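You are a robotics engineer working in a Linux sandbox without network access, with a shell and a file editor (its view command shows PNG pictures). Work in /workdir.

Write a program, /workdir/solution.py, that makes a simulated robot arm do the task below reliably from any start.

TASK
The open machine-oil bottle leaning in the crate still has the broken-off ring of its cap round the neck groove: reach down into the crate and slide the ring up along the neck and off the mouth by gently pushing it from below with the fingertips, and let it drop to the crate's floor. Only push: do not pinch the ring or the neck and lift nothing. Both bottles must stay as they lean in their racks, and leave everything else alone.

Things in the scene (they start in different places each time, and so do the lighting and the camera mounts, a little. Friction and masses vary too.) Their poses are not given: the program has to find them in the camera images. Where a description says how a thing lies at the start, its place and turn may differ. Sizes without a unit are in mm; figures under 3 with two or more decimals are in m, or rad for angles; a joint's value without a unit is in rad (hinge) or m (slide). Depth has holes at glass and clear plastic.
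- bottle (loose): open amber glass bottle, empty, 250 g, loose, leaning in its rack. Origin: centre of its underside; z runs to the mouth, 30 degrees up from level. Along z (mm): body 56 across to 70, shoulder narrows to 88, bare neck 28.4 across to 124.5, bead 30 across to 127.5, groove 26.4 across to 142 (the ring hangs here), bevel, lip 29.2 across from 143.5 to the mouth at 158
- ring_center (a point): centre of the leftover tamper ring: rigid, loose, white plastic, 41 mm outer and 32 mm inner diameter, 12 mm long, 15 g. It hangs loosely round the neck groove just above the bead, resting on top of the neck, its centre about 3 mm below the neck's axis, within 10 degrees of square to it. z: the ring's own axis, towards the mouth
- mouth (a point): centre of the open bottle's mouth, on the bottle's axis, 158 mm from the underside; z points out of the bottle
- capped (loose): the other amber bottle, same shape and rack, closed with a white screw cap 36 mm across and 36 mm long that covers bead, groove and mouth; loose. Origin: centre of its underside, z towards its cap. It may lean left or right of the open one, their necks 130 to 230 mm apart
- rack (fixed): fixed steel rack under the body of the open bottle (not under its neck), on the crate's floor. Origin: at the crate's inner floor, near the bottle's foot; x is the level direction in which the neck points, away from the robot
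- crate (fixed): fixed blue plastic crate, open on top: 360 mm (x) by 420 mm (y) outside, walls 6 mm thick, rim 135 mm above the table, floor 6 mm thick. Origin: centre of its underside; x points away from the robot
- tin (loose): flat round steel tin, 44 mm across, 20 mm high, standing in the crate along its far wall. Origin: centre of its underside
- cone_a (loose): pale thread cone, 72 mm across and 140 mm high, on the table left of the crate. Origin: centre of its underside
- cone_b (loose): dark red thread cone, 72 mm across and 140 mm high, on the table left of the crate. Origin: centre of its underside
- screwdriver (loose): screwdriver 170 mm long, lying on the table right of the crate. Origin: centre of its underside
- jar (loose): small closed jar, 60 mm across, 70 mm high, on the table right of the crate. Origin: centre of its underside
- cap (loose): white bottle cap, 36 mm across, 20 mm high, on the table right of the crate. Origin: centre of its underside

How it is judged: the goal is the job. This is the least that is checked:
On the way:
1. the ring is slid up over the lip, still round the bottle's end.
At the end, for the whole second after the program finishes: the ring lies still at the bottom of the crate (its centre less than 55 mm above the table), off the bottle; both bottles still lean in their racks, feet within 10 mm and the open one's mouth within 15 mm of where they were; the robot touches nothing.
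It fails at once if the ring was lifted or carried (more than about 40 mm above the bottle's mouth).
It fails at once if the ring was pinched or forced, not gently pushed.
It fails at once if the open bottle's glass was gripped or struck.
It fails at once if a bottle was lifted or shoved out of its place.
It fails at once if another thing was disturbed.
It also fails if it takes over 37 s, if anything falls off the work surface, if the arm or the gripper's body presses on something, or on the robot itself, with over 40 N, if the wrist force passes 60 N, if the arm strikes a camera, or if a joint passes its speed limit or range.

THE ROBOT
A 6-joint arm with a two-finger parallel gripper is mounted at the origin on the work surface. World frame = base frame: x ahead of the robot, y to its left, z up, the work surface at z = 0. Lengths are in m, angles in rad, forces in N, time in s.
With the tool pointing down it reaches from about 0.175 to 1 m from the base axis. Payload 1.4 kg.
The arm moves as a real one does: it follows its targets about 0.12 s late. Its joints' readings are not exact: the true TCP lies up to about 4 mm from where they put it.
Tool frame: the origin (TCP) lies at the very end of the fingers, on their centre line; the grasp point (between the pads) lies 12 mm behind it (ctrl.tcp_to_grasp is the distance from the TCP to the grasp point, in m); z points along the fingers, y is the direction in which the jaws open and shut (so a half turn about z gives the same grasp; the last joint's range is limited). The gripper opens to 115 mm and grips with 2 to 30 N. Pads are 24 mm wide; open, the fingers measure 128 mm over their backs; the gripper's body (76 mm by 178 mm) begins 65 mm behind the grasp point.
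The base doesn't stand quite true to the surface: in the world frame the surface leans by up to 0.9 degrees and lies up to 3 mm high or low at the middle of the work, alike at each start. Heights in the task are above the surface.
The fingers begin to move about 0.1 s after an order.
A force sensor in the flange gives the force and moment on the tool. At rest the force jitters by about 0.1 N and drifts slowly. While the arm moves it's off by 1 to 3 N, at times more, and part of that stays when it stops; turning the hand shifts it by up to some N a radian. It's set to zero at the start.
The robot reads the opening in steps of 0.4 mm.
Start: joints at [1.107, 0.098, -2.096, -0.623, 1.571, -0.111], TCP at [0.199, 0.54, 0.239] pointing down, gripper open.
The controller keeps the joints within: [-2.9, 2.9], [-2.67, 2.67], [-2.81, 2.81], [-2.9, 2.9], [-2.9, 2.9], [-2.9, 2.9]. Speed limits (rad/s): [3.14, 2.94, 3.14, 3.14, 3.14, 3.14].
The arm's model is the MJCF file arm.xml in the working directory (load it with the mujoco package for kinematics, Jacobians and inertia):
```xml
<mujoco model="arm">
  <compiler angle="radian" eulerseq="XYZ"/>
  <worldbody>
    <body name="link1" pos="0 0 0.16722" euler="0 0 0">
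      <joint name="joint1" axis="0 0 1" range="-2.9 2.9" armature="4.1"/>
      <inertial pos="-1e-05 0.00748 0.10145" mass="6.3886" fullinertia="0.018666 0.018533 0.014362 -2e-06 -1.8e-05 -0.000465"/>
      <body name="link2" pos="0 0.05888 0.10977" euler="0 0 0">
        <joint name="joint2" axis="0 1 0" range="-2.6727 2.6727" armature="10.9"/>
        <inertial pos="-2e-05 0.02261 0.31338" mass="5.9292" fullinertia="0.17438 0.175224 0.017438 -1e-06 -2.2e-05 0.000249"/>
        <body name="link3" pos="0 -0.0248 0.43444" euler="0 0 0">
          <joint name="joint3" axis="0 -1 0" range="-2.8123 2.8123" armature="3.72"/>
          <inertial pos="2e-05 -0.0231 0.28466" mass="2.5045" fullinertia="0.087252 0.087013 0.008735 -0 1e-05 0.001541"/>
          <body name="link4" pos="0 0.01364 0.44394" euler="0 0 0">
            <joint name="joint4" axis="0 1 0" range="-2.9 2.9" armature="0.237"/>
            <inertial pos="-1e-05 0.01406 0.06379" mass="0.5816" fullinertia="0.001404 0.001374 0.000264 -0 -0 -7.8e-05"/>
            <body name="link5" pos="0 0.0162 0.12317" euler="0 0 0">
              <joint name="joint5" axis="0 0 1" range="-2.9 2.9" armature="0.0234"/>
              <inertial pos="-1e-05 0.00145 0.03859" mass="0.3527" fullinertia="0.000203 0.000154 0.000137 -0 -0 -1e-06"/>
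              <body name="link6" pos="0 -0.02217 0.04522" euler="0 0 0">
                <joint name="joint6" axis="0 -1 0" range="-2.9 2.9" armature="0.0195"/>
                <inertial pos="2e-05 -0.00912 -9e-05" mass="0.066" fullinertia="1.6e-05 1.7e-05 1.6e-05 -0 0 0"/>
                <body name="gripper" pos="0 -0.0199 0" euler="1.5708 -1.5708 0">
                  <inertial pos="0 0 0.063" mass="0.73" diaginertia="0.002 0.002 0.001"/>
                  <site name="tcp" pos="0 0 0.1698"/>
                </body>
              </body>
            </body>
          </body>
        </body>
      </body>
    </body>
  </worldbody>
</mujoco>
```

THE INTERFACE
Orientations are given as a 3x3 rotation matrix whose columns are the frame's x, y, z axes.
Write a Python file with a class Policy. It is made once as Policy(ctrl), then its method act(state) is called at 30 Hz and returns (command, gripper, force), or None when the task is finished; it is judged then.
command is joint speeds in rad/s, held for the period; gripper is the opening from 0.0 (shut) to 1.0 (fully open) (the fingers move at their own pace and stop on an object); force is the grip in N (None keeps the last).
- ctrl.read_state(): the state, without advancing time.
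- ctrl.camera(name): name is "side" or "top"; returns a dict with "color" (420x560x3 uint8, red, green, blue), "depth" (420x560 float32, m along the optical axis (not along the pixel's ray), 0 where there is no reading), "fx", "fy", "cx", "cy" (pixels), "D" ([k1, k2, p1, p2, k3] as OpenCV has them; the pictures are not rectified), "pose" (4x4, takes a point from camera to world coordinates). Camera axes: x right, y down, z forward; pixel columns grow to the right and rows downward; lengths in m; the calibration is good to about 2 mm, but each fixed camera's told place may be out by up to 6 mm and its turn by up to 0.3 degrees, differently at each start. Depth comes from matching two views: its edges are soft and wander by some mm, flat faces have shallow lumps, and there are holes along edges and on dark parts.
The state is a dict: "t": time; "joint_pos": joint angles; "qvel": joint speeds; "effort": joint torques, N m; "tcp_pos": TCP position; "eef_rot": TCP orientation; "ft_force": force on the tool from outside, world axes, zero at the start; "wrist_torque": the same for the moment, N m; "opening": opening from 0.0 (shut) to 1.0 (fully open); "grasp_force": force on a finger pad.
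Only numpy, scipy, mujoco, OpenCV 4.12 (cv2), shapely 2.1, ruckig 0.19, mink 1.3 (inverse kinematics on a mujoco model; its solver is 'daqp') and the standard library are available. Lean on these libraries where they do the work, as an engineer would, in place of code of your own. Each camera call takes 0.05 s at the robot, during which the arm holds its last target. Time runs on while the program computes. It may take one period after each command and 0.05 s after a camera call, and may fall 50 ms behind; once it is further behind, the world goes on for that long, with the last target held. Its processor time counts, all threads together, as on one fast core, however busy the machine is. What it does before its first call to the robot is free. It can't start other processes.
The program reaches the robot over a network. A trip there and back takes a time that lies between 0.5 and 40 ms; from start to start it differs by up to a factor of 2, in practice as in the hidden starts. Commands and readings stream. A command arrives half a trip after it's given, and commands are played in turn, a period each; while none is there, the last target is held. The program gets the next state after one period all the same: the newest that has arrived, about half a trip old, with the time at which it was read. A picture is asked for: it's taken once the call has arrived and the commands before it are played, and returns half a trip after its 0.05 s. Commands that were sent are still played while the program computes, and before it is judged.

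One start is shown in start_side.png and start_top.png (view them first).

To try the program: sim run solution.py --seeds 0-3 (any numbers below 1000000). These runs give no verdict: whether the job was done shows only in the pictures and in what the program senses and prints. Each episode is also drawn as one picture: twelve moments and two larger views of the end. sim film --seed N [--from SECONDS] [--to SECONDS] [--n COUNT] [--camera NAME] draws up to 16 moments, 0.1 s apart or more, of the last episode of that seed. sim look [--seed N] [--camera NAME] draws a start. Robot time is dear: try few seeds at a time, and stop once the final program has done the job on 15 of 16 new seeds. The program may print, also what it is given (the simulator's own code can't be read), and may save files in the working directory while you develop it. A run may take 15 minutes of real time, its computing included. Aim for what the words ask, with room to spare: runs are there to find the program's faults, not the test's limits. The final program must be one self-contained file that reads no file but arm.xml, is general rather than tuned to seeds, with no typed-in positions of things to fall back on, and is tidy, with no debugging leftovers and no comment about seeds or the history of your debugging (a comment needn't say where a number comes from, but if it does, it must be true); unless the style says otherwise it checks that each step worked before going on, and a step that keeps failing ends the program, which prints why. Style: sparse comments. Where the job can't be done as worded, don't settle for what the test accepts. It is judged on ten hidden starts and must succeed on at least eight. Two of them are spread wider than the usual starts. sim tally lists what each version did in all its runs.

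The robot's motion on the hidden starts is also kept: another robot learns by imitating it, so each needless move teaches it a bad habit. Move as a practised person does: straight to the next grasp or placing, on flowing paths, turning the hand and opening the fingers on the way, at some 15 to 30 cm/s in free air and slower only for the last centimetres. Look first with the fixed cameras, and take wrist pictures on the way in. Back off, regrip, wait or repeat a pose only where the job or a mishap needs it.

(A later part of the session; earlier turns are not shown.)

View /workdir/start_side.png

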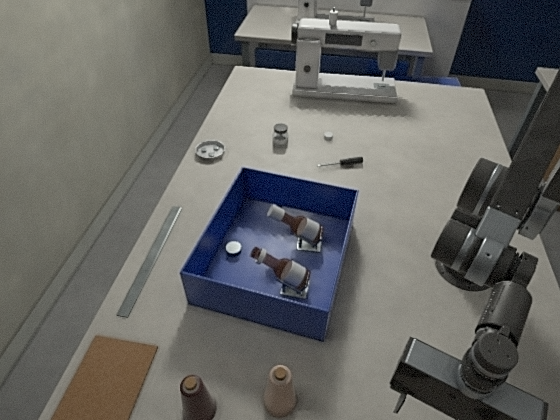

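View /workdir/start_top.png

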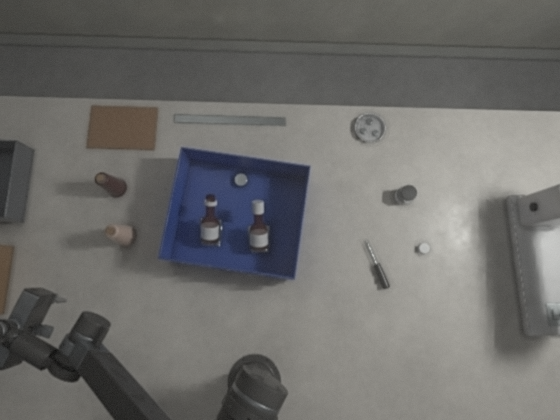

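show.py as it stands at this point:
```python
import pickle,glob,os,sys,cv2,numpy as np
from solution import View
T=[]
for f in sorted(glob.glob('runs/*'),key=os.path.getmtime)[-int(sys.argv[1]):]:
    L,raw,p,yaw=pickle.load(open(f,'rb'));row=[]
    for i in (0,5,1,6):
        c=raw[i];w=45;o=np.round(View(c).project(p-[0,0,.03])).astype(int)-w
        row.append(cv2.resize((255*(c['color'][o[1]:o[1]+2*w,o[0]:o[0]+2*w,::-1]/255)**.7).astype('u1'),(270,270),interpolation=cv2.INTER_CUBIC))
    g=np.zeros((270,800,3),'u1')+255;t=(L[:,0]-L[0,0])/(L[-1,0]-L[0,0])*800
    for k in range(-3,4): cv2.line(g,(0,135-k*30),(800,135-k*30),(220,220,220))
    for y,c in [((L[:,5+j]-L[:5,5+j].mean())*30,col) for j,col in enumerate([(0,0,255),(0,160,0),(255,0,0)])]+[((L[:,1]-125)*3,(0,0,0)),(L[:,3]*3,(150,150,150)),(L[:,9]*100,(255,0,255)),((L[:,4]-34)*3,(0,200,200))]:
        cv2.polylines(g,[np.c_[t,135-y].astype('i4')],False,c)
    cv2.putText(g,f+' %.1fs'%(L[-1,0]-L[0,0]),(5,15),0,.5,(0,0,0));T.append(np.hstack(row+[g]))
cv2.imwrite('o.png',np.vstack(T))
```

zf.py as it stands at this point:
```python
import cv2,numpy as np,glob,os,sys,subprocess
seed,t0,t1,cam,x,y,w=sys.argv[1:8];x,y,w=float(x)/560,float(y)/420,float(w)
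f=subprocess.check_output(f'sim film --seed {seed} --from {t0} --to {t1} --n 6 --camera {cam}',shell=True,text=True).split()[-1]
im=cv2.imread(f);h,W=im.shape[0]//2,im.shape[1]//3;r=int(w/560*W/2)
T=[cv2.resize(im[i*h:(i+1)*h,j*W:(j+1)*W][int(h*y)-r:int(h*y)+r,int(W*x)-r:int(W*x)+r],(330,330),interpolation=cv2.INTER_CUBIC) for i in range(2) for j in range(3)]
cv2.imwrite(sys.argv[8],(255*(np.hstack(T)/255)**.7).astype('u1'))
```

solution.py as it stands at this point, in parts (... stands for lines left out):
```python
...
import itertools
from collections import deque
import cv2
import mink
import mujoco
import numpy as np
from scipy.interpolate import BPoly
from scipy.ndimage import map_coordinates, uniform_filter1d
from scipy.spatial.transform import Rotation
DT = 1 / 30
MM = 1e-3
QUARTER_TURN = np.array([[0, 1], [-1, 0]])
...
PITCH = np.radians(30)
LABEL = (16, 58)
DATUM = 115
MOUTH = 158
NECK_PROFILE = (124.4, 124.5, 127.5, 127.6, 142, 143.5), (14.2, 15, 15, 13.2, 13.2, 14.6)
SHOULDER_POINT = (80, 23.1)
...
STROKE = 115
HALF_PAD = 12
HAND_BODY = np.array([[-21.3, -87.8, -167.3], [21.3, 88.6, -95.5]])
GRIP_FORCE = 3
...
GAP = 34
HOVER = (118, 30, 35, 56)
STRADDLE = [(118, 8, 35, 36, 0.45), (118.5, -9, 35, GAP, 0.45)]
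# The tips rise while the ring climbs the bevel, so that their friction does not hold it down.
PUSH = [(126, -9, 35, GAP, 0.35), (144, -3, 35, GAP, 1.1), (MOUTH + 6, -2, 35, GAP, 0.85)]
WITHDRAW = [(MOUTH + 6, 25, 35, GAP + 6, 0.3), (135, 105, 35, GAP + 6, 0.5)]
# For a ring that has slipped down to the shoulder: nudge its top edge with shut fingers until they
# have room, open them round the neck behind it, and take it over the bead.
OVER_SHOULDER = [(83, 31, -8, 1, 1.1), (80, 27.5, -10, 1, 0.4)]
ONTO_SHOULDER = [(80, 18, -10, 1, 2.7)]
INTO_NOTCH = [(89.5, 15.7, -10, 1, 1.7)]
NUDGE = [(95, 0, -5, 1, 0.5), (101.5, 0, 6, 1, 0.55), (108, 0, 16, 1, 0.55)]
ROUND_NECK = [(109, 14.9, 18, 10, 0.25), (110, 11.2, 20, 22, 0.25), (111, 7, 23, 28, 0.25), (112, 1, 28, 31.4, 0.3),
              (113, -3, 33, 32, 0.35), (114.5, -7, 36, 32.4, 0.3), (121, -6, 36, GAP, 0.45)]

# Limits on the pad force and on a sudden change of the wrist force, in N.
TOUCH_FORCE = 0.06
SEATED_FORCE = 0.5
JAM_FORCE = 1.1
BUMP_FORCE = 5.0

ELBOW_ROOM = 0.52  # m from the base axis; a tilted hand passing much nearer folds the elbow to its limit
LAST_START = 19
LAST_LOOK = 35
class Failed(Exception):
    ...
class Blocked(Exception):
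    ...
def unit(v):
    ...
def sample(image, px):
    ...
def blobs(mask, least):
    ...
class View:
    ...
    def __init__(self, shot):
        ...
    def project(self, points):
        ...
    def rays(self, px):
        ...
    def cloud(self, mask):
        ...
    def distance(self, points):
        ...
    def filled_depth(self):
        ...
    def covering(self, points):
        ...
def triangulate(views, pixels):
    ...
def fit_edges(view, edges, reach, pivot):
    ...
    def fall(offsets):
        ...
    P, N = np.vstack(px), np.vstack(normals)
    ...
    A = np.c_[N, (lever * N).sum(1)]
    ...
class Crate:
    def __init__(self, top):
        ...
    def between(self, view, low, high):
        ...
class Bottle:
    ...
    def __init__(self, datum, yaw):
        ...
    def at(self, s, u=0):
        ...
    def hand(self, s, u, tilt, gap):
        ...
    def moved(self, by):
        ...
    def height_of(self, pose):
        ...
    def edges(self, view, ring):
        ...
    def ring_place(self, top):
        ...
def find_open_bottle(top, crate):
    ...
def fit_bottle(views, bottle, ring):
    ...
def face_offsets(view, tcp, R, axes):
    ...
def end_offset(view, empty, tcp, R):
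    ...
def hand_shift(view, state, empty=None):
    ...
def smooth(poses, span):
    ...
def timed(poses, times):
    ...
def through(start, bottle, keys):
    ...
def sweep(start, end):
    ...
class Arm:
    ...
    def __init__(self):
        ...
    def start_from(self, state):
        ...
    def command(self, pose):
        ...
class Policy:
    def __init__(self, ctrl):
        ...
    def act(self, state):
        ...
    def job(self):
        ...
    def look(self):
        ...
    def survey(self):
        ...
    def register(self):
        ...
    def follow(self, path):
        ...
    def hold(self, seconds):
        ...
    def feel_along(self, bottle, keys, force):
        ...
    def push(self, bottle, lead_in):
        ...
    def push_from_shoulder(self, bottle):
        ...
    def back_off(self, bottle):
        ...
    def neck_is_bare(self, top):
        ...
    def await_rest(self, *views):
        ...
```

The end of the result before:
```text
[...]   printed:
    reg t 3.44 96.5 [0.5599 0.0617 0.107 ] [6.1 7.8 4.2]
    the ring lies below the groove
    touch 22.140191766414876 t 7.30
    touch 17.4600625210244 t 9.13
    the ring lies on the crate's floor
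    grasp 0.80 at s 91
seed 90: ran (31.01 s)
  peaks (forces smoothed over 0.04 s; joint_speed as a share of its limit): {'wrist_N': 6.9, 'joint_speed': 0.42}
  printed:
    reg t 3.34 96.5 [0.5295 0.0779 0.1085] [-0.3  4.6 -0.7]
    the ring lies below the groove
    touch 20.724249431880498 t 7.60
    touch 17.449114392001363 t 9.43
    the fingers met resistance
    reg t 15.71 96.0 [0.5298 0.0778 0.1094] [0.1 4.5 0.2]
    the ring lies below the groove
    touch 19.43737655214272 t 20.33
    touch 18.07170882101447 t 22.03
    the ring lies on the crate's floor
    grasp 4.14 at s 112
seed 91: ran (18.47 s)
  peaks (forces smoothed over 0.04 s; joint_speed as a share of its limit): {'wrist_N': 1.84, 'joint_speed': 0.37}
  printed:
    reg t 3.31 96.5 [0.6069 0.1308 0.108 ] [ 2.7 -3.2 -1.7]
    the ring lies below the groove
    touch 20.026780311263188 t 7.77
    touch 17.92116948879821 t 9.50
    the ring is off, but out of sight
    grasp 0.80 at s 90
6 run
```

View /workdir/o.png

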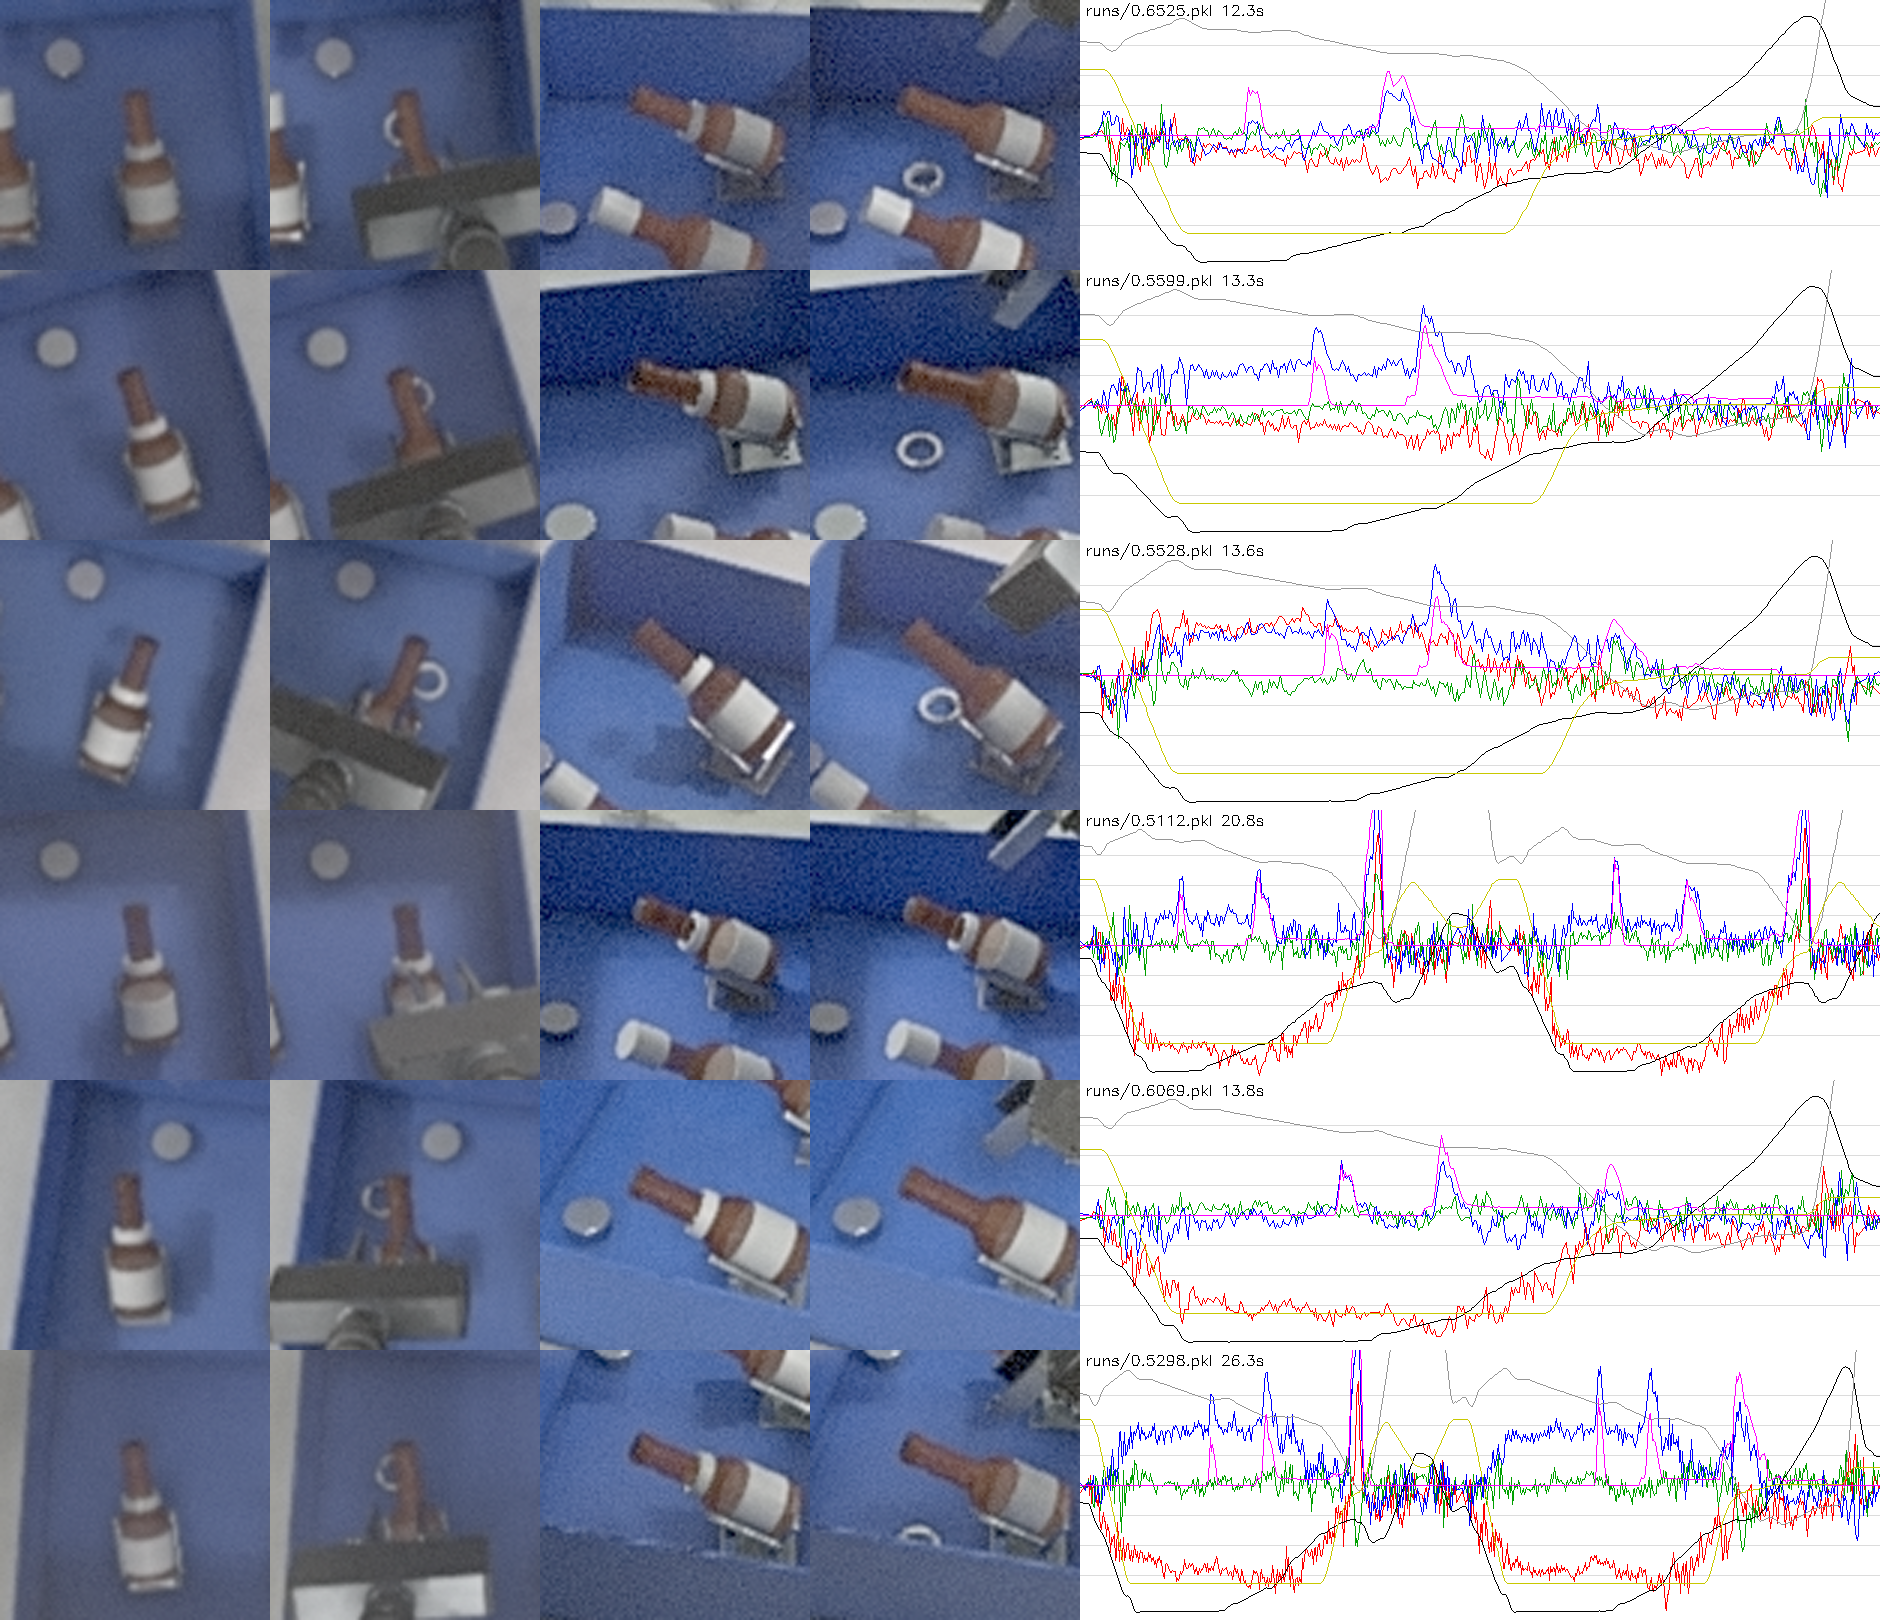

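```bash
cd /workdir; python - <<'E'
s=open('solution.py').read()
i=s.index("NUDGE =");j=s.index("# Limits on")
s=s[:i]+'''NUDGE = [(95, 0, -5, 1, 0.5), (102, 0, 7, 1, 0.55), (109, 0, 18, 1, 0.55)]
ROUND_NECK = [(110.5, 14.9, 20, 10, 0.25), (112, 11.2, 22, 22, 0.25), (113.5, 7, 25, 28, 0.25),
              (115, 1, 29, 32, 0.3), (116.5, -3, 33, 33, 0.3), (118, -7, 35, GAP, 0.3)]

'''+s[j:]
s=s.replace("(80, 27.5, -10, 1, 0.4)","(80, 28.5, -10, 1, 0.4)").replace("(80, 18, -10, 1, 2.7)","(80, 17, -10, 1, 3.1)")
open('solution.py','w').write(s)
E
cat solution.py log.py > d3.py; sim run d3.py --seeds 42,90,4,67,70,81 | grep -v drawn; python show.py 6
```

View /workdir/o.png

```text
seed 42: ran (29.37 s)
  peaks (forces smoothed over 0.04 s; joint_speed as a share of its limit): {'wrist_N': 1.75, 'joint_speed': 0.29}
  printed:
    reg t 4.14 94.0 [ 0.5107 -0.1849  0.1061] [-0.2  0.6 -4. ]
    the ring lies below the groove
    touch 26.690548129555438 t 6.97
    touch 16.44328685898647 t 9.03
    the fingers met resistance
    reg t 16.61 94.5 [ 0.5111 -0.1848  0.1067] [ 0.2  0.7 -3.4]
    the ring lies below the groove
    touch 25.606401162070895 t 19.73
    touch 17.056722183537566 t 21.67
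    the fingers met resistance
    stopped: the ring is still on the neck
    grasp 1.24 at s 133
seed 90: ran (29.04 s)
  peaks (forces smoothed over 0.04 s; joint_speed as a share of its limit): {'wrist_N': 4.36, 'joint_speed': 0.42}
  printed:
    reg t 3.34 96.5 [0.5295 0.0779 0.1085] [-0.3  4.6 -0.7]
    the ring lies below the groove
    touch 20.617217254449688 t 7.80
    touch 17.453462356179166 t 9.63
    the fingers met resistance
    reg t 16.14 96.5 [0.53   0.0778 0.1097] [0.3 4.6 0.5]
    the ring lies below the groove
    touch 19.00916239702146 t 21.03
    touch 18.379017115858368 t 22.67
    the fingers met resistance
    stopped: the ring is still on the neck
    grasp 2.78 at s 115
seed 4: ran (18.22 s)
  peaks (forces smoothed over 0.04 s; joint_speed as a share of its limit): {'wrist_N': 1.83, 'joint_speed': 0.39}
  printed:
    reg t 3.51 95.5 [0.5528 0.0181 0.1082] [ 2.9 -0.1  7.8]
    the ring lies below the groove
    touch 20.991506039447607 t 7.87
    touch 17.30908249123989 t 9.73
    the ring lies on the crate's floor
    grasp 0.78 at s 91
seed 67: ran (18.78 s)
  peaks (forces smoothed over 0.04 s; joint_speed as a share of its limit): {'wrist_N': 1.78, 'joint_speed': 0.41}
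  printed:
    reg t 3.74 95.0 [ 0.556  -0.0577  0.1105] [-2.1 -3.1  1.3]
    the ring lies below the groove
    touch 18.518992789474943 t 8.77
    touch 18.847207413672788 t 10.30
    the ring lies on the crate's floor
    grasp 0.85 at s 83
seed 70: ran (17.92 s)
  peaks (forces smoothed over 0.04 s; joint_speed as a share of its limit): {'wrist_N': 2.04, 'joint_speed': 0.38}
  printed:
    reg t 3.84 96.0 [ 0.5703 -0.0769  0.1073] [ 2.9 -4.6 -2.1]
    the ring lies below the groove
    touch 22.977054828473513 t 7.67
    touch 17.7851591150726 t 9.43
    the ring lies on the crate's floor
    grasp 0.86 at s 90
seed 81: ran (17.88 s)
  peaks (forces smoothed over 0.04 s; joint_speed as a share of its limit): {'wrist_N': 1.78, 'joint_speed': 0.34}
  printed:
    reg t 4.28 96.0 [ 0.6302 -0.1916  0.106 ] [ 9.9  0.3 -6.5]
    the ring lies below the groove
    touch 25.699160985562532 t 7.37
    touch 16.559661455723244 t 9.40
    the ring lies on the crate's floor
    grasp 0.75 at s 92
6 run
```

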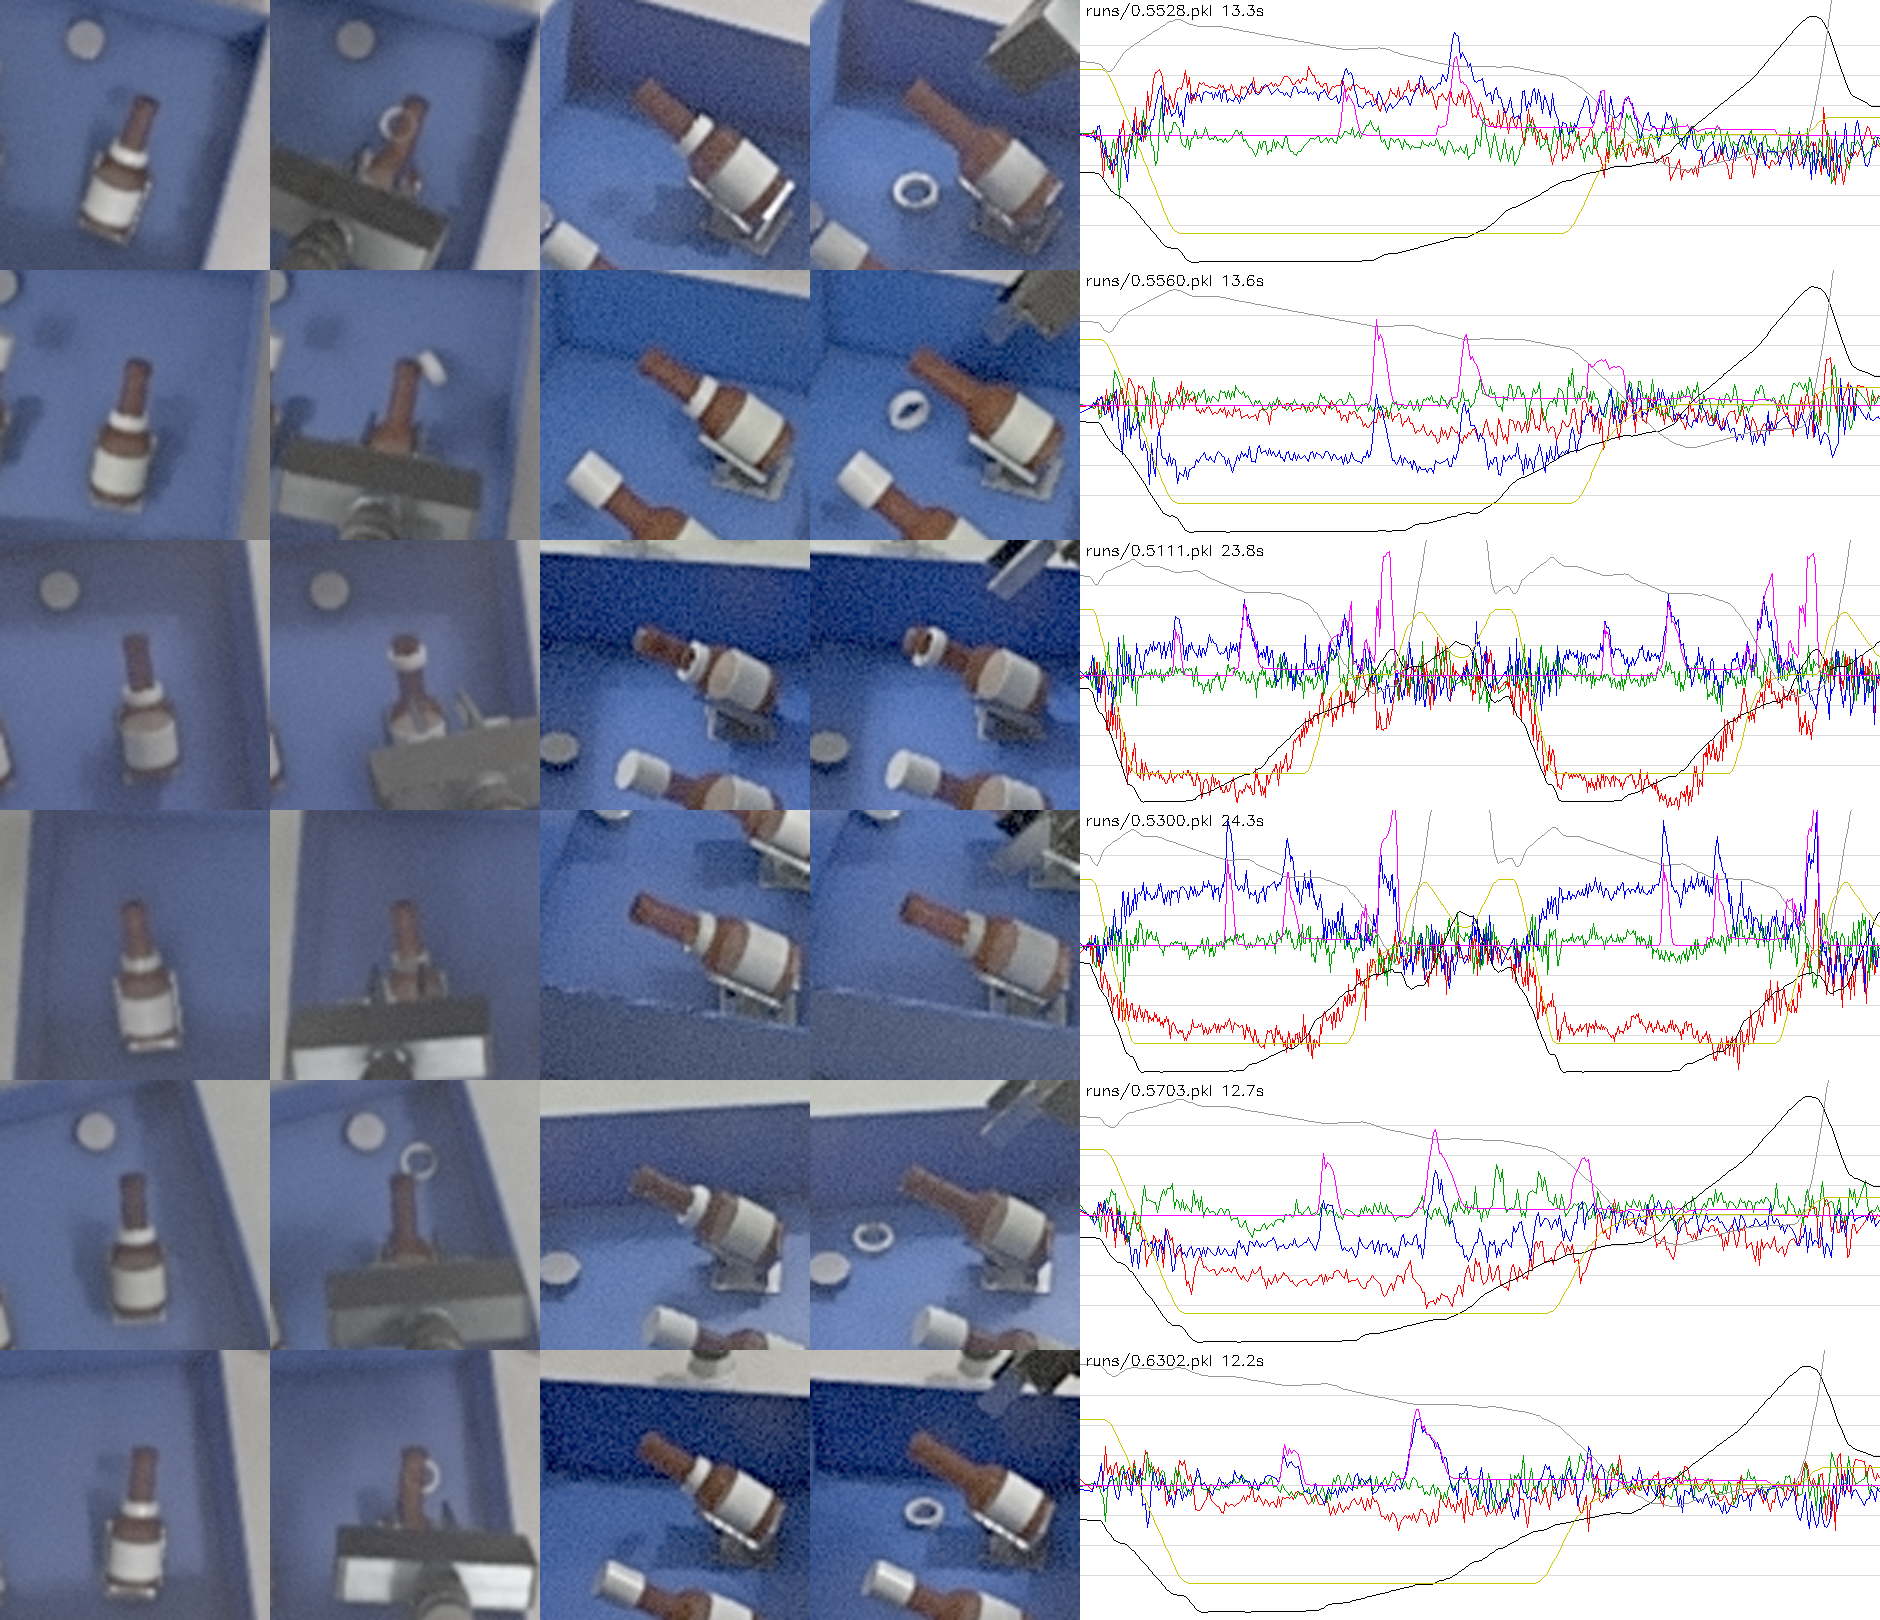

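```bash
cd /workdir; python - <<'E'
import pickle,numpy as np
for f,rs in (('0.5300',((10.6,13.6),(24.3,26.6))),('0.5111',((10.6,14.1),))):
 L=pickle.load(open('runs/%s.pkl'%f,'rb'))[0];L[:,5:8]-=L[:5,5:8].mean(0)
 for a,b in rs:
  print(f,'t  s_tcp+12 y u_tcp gap | Fs Fy Fu - grasp')
  for r in L[(L[:,0]>a)&(L[:,0]<b)][::3]: print(' '.join('%6.2f'%x for x in r))
E
python zf.py 90 11.7 13.2 side 265 265 70 a1.png;  python zf.py 42 12 14 side 285 175 70 a2.png;python zf.py 42 12.6 14 top 310 215 70 a3.png;python -c "
import cv2,numpy as np;cv2.imwrite('o.png',np.vstack([cv2.imread('a%d.png'%i) for i in (1,2,3)]))"
```

View /workdir/o.png

```text
0.5300 t  s_tcp+12 y u_tcp gap | Fs Fy Fu - grasp
 10.63 100.94   0.52  22.43   1.07  -2.64  -0.11   1.67   0.00   0.06
 10.73 101.74   0.53  22.01   1.07  -2.35   0.09   0.20   0.00   0.06
 10.83 102.79   0.53  21.61   1.07  -2.52  -0.31   0.08   0.00   0.06
 10.93 103.83   0.53  21.21   1.07  -2.30  -0.91   0.58   0.00   0.06
 11.03 104.87   0.53  20.81   1.07  -2.25  -0.21   0.36   0.00   0.06
 11.13 106.09   0.53  20.43   1.07  -2.38   0.35   0.45   0.00   0.06
 11.23 107.34   0.53  20.08   1.07  -2.49   0.38   0.49   0.00   0.06
 11.33 108.52   0.53  19.70   1.07  -2.05   0.44   0.59   0.00   0.06
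 11.43 109.39   0.53  19.15   1.07  -2.01   0.09   0.19   0.00   0.05
 11.53 109.67   0.53  18.06   2.13  -1.93   0.10   0.10   0.00   0.06
 11.63 110.25   0.53  16.75   4.62  -1.65  -0.58   0.23   0.00   0.06
 11.73 111.41   0.52  15.57   8.54  -0.80  -0.09   0.70   0.00   0.05
 11.83 112.33   0.52  14.23  12.45  -0.83  -0.19   0.23   0.00   0.11
 11.93 112.97   0.56  12.67  17.07  -1.33   0.18  -0.17   0.00   0.33
 12.03 113.73   0.55  11.06  21.34  -1.70   0.29   0.10   0.00   0.33
 12.13 114.45   0.52   9.25  24.19  -0.93   0.03   0.10   0.00   0.06
 12.23 114.93   0.53   7.17  26.68  -0.48   0.36   0.25   0.00   0.11
 12.33 115.22   0.56   5.01  28.46  -1.16   0.29   0.99   0.00   0.12
 12.43 115.18   0.48   2.82  29.88  -0.13  -0.44   2.38   0.00   0.83
 12.53 115.57   0.37   0.69  31.30  -0.91  -0.56   2.37   0.00   1.03
 12.63 116.10   0.33  -1.24  32.01  -0.44  -0.77   2.22   0.00   1.08
 12.73 116.59   0.31  -2.92  32.37  -0.58  -0.36   1.66   0.00   1.16
 12.83 116.72   0.29  -4.77  32.72  -0.29  -0.08   2.33   0.00   1.40
 12.93 115.77   0.27  -6.66  33.08   0.48  -0.55   1.92   0.00   1.74
 13.03 115.98   0.36  -6.23  34.15  -0.62   0.06   0.24   0.00   0.27
 13.13 115.17   0.25  -4.89  37.35  -0.24   0.14  -0.09   0.00   0.03
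 13.23 112.53   0.15  -3.33  42.33  -0.53   0.29  -0.45   0.00   0.02
 13.33 110.68   0.07   0.03  46.24  -0.35   0.25  -0.48   0.00   0.00
 13.43 110.35   0.02   5.74  49.09   0.57   0.34  -0.97   0.00   0.00
 13.53 111.05   0.00  12.79  50.86  -0.28  -0.10  -0.32   0.00   0.00
0.5300 t  s_tcp+12 y u_tcp gap | Fs Fy Fu - grasp
 24.33 108.14   0.57  19.15   1.07  -1.83  -0.48   0.77   0.00   0.06
 24.43 109.18   0.57  18.69   1.07  -2.63   0.33   0.97   0.00   0.06
 24.53 109.64   0.57  17.73   1.78  -1.23   0.26   0.70   0.00   0.06
 24.63 110.02   0.57  16.19   3.91  -1.84   0.07   0.56   0.00   0.06
 24.73 111.04   0.56  14.64   7.11  -1.49   0.55   0.49   0.00   0.06
 24.83 111.80   0.53  13.05  11.03  -2.18   0.22   0.05   0.00   0.45
 24.93 112.35   0.52  11.46  15.65  -2.24  -0.27   0.70   0.00   0.46
 25.03 113.28   0.59   9.94  19.92  -2.25   0.07   1.39   0.00   0.41
 25.13 114.21   0.57   8.27  23.48  -1.95  -0.56   0.72   0.00   0.19
 25.23 114.82   0.64   6.29  25.97  -1.75   0.78   1.40   0.00   0.21
 25.33 115.20   0.67   4.15  28.10  -0.75   0.80   0.99   0.00   0.34
 25.43 115.37   0.54   2.06  29.52  -0.73   0.03   2.52   0.00   1.06
 25.53 115.60   0.42  -0.12  30.95  -0.54  -0.57   2.56   0.00   1.15
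 25.63 115.37   0.29  -2.54  31.66   0.86  -1.36   3.35   0.00   2.08
 25.73 114.86   0.15  -3.75  32.37   1.08  -0.87   3.14   0.00   1.92
 25.83 114.49   0.35  -3.25  33.79  -0.62  -0.34   0.38   0.00   0.13
 25.93 112.78   0.31  -1.77  38.06  -0.67   1.03  -0.15   0.00   0.03
 26.03 110.11   0.20   0.12  42.68  -1.37   0.48  -0.79   0.00   0.02
 26.13 108.99   0.09   4.38  46.60  -0.03   0.13  -0.41   0.00   0.00
 26.23 109.16   0.04  10.73  49.09  -1.67  -0.02  -1.29   0.00   0.00
 26.33 109.90   0.02  17.79  50.86  -0.44  -0.06   0.23   0.00   0.00
 26.43 110.10   0.01  24.31  53.00  -0.29   0.17  -0.90   0.00   0.00
 26.53 110.39   0.00  30.67  54.42  -1.18   0.24  -0.92   0.00   0.00
0.5111 t  s_tcp+12 y u_tcp gap | Fs Fy Fu - grasp
 10.63 107.10  -0.39  25.17   1.07  -2.07  -0.27   0.05   0.00   0.05
 10.73 108.26  -0.40  24.79   1.07  -1.83  -0.17   0.03   0.00   0.05
 10.83 109.17  -0.38  24.31   1.07  -2.08  -0.36   0.79   0.00   0.05
 10.93 109.60  -0.28  23.48   2.13  -1.73  -0.25   0.22   0.00   0.05
 11.03 110.23  -0.26  22.44   4.62  -1.50  -0.17   0.49   0.00   0.06
 11.13 111.22  -0.38  21.31   8.54  -1.34  -0.46   0.39   0.00   0.07
 11.23 111.89  -0.35  19.82  12.45  -1.61   0.09   0.80   0.00   0.07
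 11.33 112.29  -0.20  18.00  17.07  -0.61  -0.13   0.06   0.00   0.06
 11.43 112.81  -0.15  16.17  21.34  -1.41  -0.58   0.46   0.00   0.11
 11.53 113.20  -0.12  14.20  24.19  -1.40   0.28   0.30   0.00   0.27
 11.63 113.59  -0.10  12.15  26.68  -0.78   0.47   0.73   0.00   0.36
 11.73 114.00  -0.04   9.96  28.46  -1.20   0.55   0.55   0.00   0.39
 11.83 114.50  -0.10   7.73  29.88  -1.14   0.63   1.01   0.00   0.40
 11.93 114.97  -0.18   5.55  31.30  -0.59  -0.27   1.35   0.00   0.45
 12.03 115.49  -0.16   3.64  32.01  -0.98  -0.16   2.03   0.00   0.56
 12.13 115.96  -0.08   1.94  32.37  -0.56   0.12   0.98   0.00   0.43
 12.23 116.12   0.07   0.17  32.72  -1.09   1.30   1.58   0.00   0.73
 12.33 115.94   0.48  -1.65  33.08  -0.57  -0.32   0.42   0.00   0.12
 12.43 116.79   0.38  -2.91  33.43   0.07  -0.50   0.35   0.00   0.09
 12.53 117.96   0.07  -4.06  33.79   0.17   0.06   0.50   0.00   0.07
 12.63 119.12  -0.36  -4.99  33.79  -0.31   0.66   0.80   0.00   0.34
 12.73 121.63  -0.38  -5.35  34.15  -0.71   0.29   0.29   0.00   0.23
 12.83 124.23  -0.33  -5.87  34.15  -0.04   0.09   0.43   0.00   0.20
 12.93 126.37  -0.23  -6.12  34.15  -0.54   0.23  -0.01   0.00   0.26
 13.03 127.87  -0.09  -5.85  34.15  -1.75   0.06  -0.49   0.00   0.74
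 13.13 129.67   0.10  -5.15  34.15  -1.82  -0.21  -0.45   0.00   0.97
 13.23 131.30   0.10  -4.60  34.15  -1.77   0.45  -0.60   0.00   1.19
 13.33 132.94  -0.03  -4.00  34.15  -1.39  -0.13  -0.32   0.00   1.23
 13.43 133.46  -0.18  -3.70  34.15  -1.33   0.27  -0.93   0.00   0.83
 13.53 133.14  -0.09  -3.55  35.92  -0.20  -0.07   0.25   0.00   0.02
 13.63 131.03   0.05  -2.70  39.84  -0.54  -0.86  -0.21   0.00   0.02
 13.73 128.57   0.20  -0.50  44.82   0.15   0.59  -0.83   0.00   0.03
 13.83 126.99   0.30   3.60  48.37   0.10   0.09  -0.22   0.00   0.00
 13.93 127.18   0.04  10.20  50.51  -0.03  -0.60   0.29   0.00   0.00
 14.03 127.79  -0.23  17.33  51.93   0.17  -0.28   0.58   0.00   0.00
```

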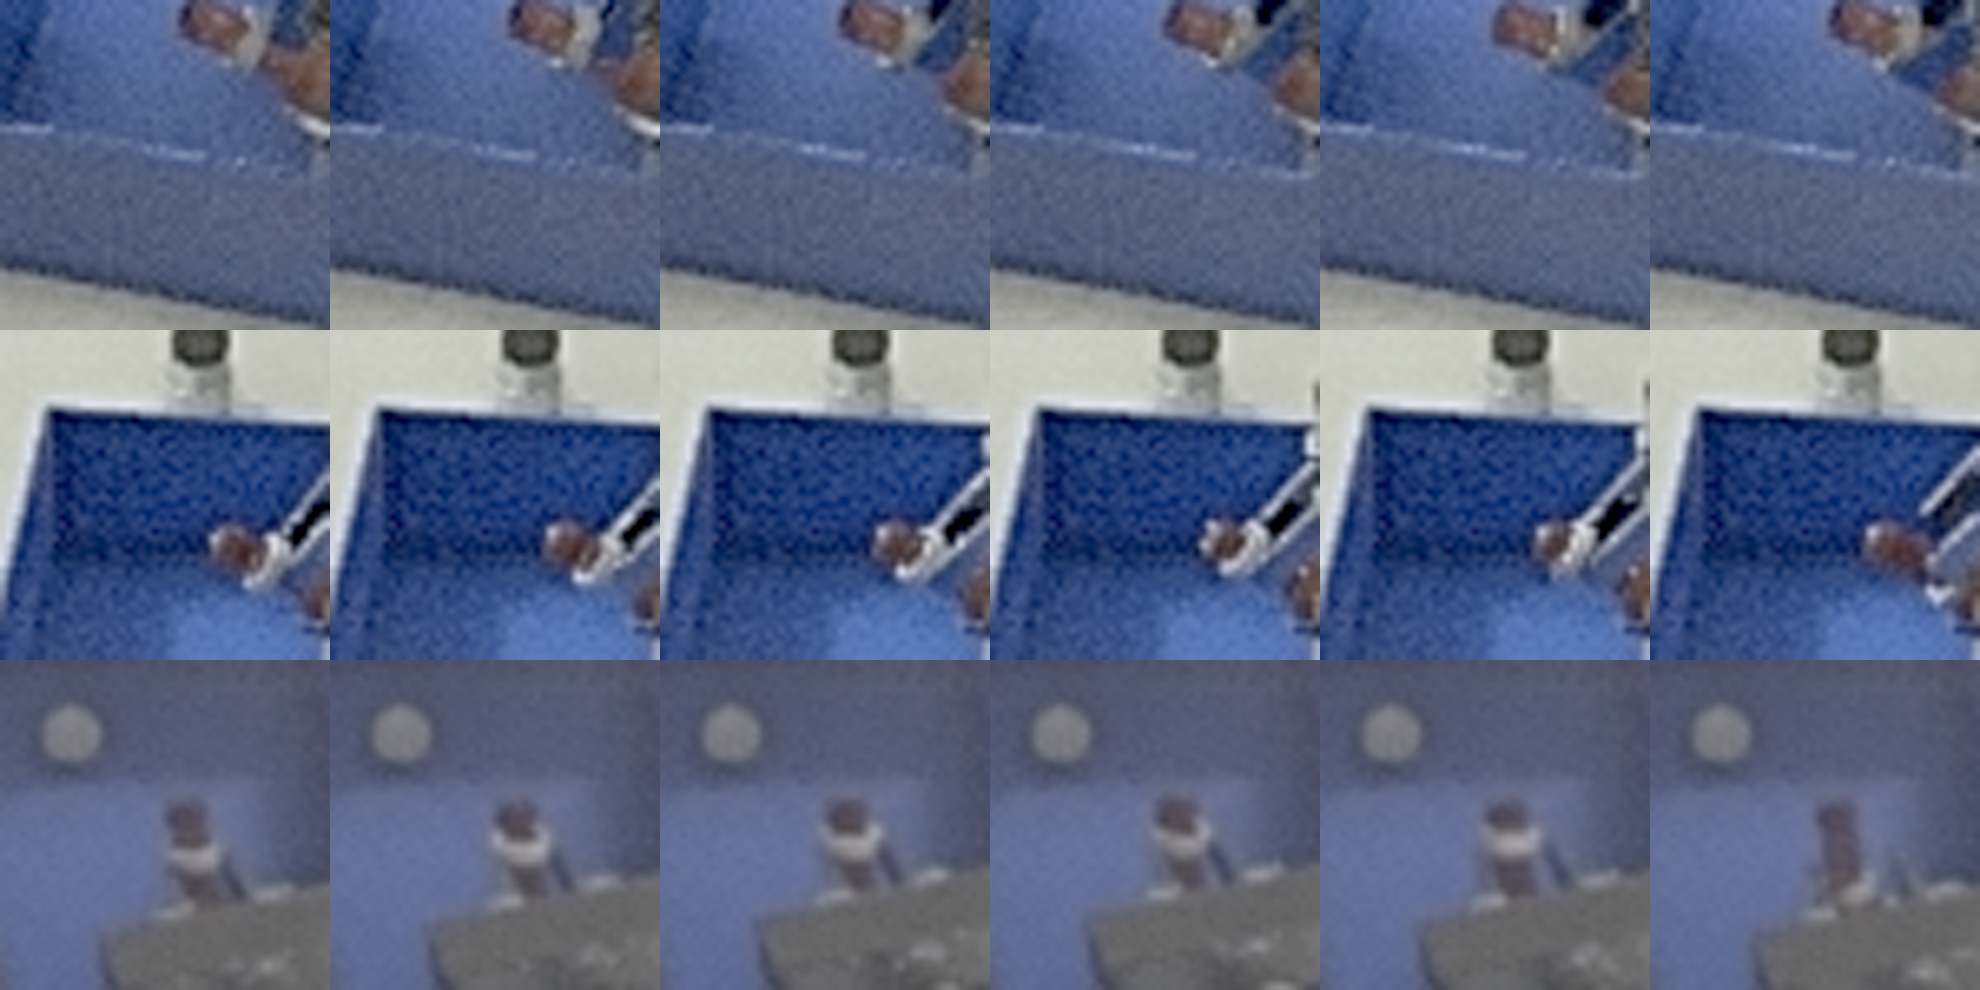

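```bash
cd /workdir; cat > dev5.py <<'E'

import pickle
class Policy(Policy):
    def tch(s,b,d,name):
        p0=s.arm.pose.copy()
        for i in range(120):
            yield s.arm.command(s.arm.pose+np.r_[d*.004*DT,0,0,0])
            if s.state['grasp_force']>.05: break
        p=s.state['tcp_pos'];print(name,np.round((p-b.datum)@np.c_[b.axis,b.left,b.up]*1e3+[115,0,0],2),round(s.state['opening']*115,1),round(s.state['grasp_force'],2));s.res.append(p)
        yield from s.follow(np.linspace(s.arm.pose,p0,6))
    def job(s):
        s.res=[];raw=[];c=s.ctrl
        class W:
            def camera(w,n): x=c.camera(n);raw.append((c.read_state(),x));return x
            def read_state(w): return c.read_state()
        s.ctrl=W()
        s.arm.start_from(s.state);s.survey();yield from s.follow(sweep(s.arm.pose,s.seen.hand(*HOVER)));yield from s.hold(.15)
        b,r=s.register();s.ctrl.camera('side')
        yield from s.follow(through(s.arm.pose,b,[(130,20,35,40,.4),(130,-6,35,36,.6)]))
        for sg in(1,-1): yield from s.tch(b,sg*b.left,'side')
        yield from s.follow(through(s.arm.pose,b,[(130,22,35,36,.4),(128,21,30,1,.6)]))
        yield from s.tch(b,-b.up,'top 15')
        yield from s.follow(through(s.arm.pose,b,[(189,24,35,2,.8),(187,4,35,2,.4)]))
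        yield from s.tch(b,-b.axis,'end 171')
        pickle.dump((raw,s.res),open('tch3/%.4f.pkl'%b.datum[0],'wb'))
E
mkdir -p tch3; cat solution.py dev5.py > d4.py; sim run d4.py --seeds 42,90,67,46 | grep -v drawn
```

```text
seed 42: ran (14.65 s)
  peaks (forces smoothed over 0.04 s; joint_speed as a share of its limit): {'wrist_N': 1.31, 'joint_speed': 0.24}
  printed:
    side [118.2    5.7   -6.88] 35.9 0.31
    side [118.45  -0.47  -6.94] 35.9 0.11
    top 15 [ 1.1611e+02 -6.0000e-02  1.7380e+01] 1.1 0.15
    end 171 [ 1.7154e+02 -1.2000e-01  3.2900e+00] 2.1 0.21
seed 90: ran (15.25 s)
  peaks (forces smoothed over 0.04 s; joint_speed as a share of its limit): {'wrist_N': 1.1, 'joint_speed': 0.29}
  printed:
    side [118.05   1.7   -6.94] 35.9 0.12
    side [118.16  -4.46  -6.95] 35.9 0.22
    top 15 [ 1.1613e+02 -1.0000e-02  1.2450e+01] 1.1 0.05
    end 171 [170.56   0.19   3.09] 2.1 0.17
seed 67: ran (16.19 s)
  peaks (forces smoothed over 0.04 s; joint_speed as a share of its limit): {'wrist_N': 1.08, 'joint_speed': 0.24}
  printed:
    side [118.21   2.59  -6.88] 35.9 0.21
    side [118.13  -3.57  -6.99] 35.9 0.11
    top 15 [ 1.1614e+02 -1.0000e-02  1.1660e+01] 1.1 0.15
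    end 171 [169.21   0.23   3.09] 2.1 0.19
seed 46: ran (14.47 s)
  peaks (forces smoothed over 0.04 s; joint_speed as a share of its limit): {'wrist_N': 1.45, 'joint_speed': 0.2}
  printed:
    side [118.17   3.23  -6.94] 35.9 0.18
    side [118.24  -2.93  -6.85] 35.9 0.13
    top 15 [ 1.1613e+02 -5.0000e-02  1.6730e+01] 1.1 0.13
    end 171 [172.72   0.18   3.11] 2.1 0.14
4 run
```

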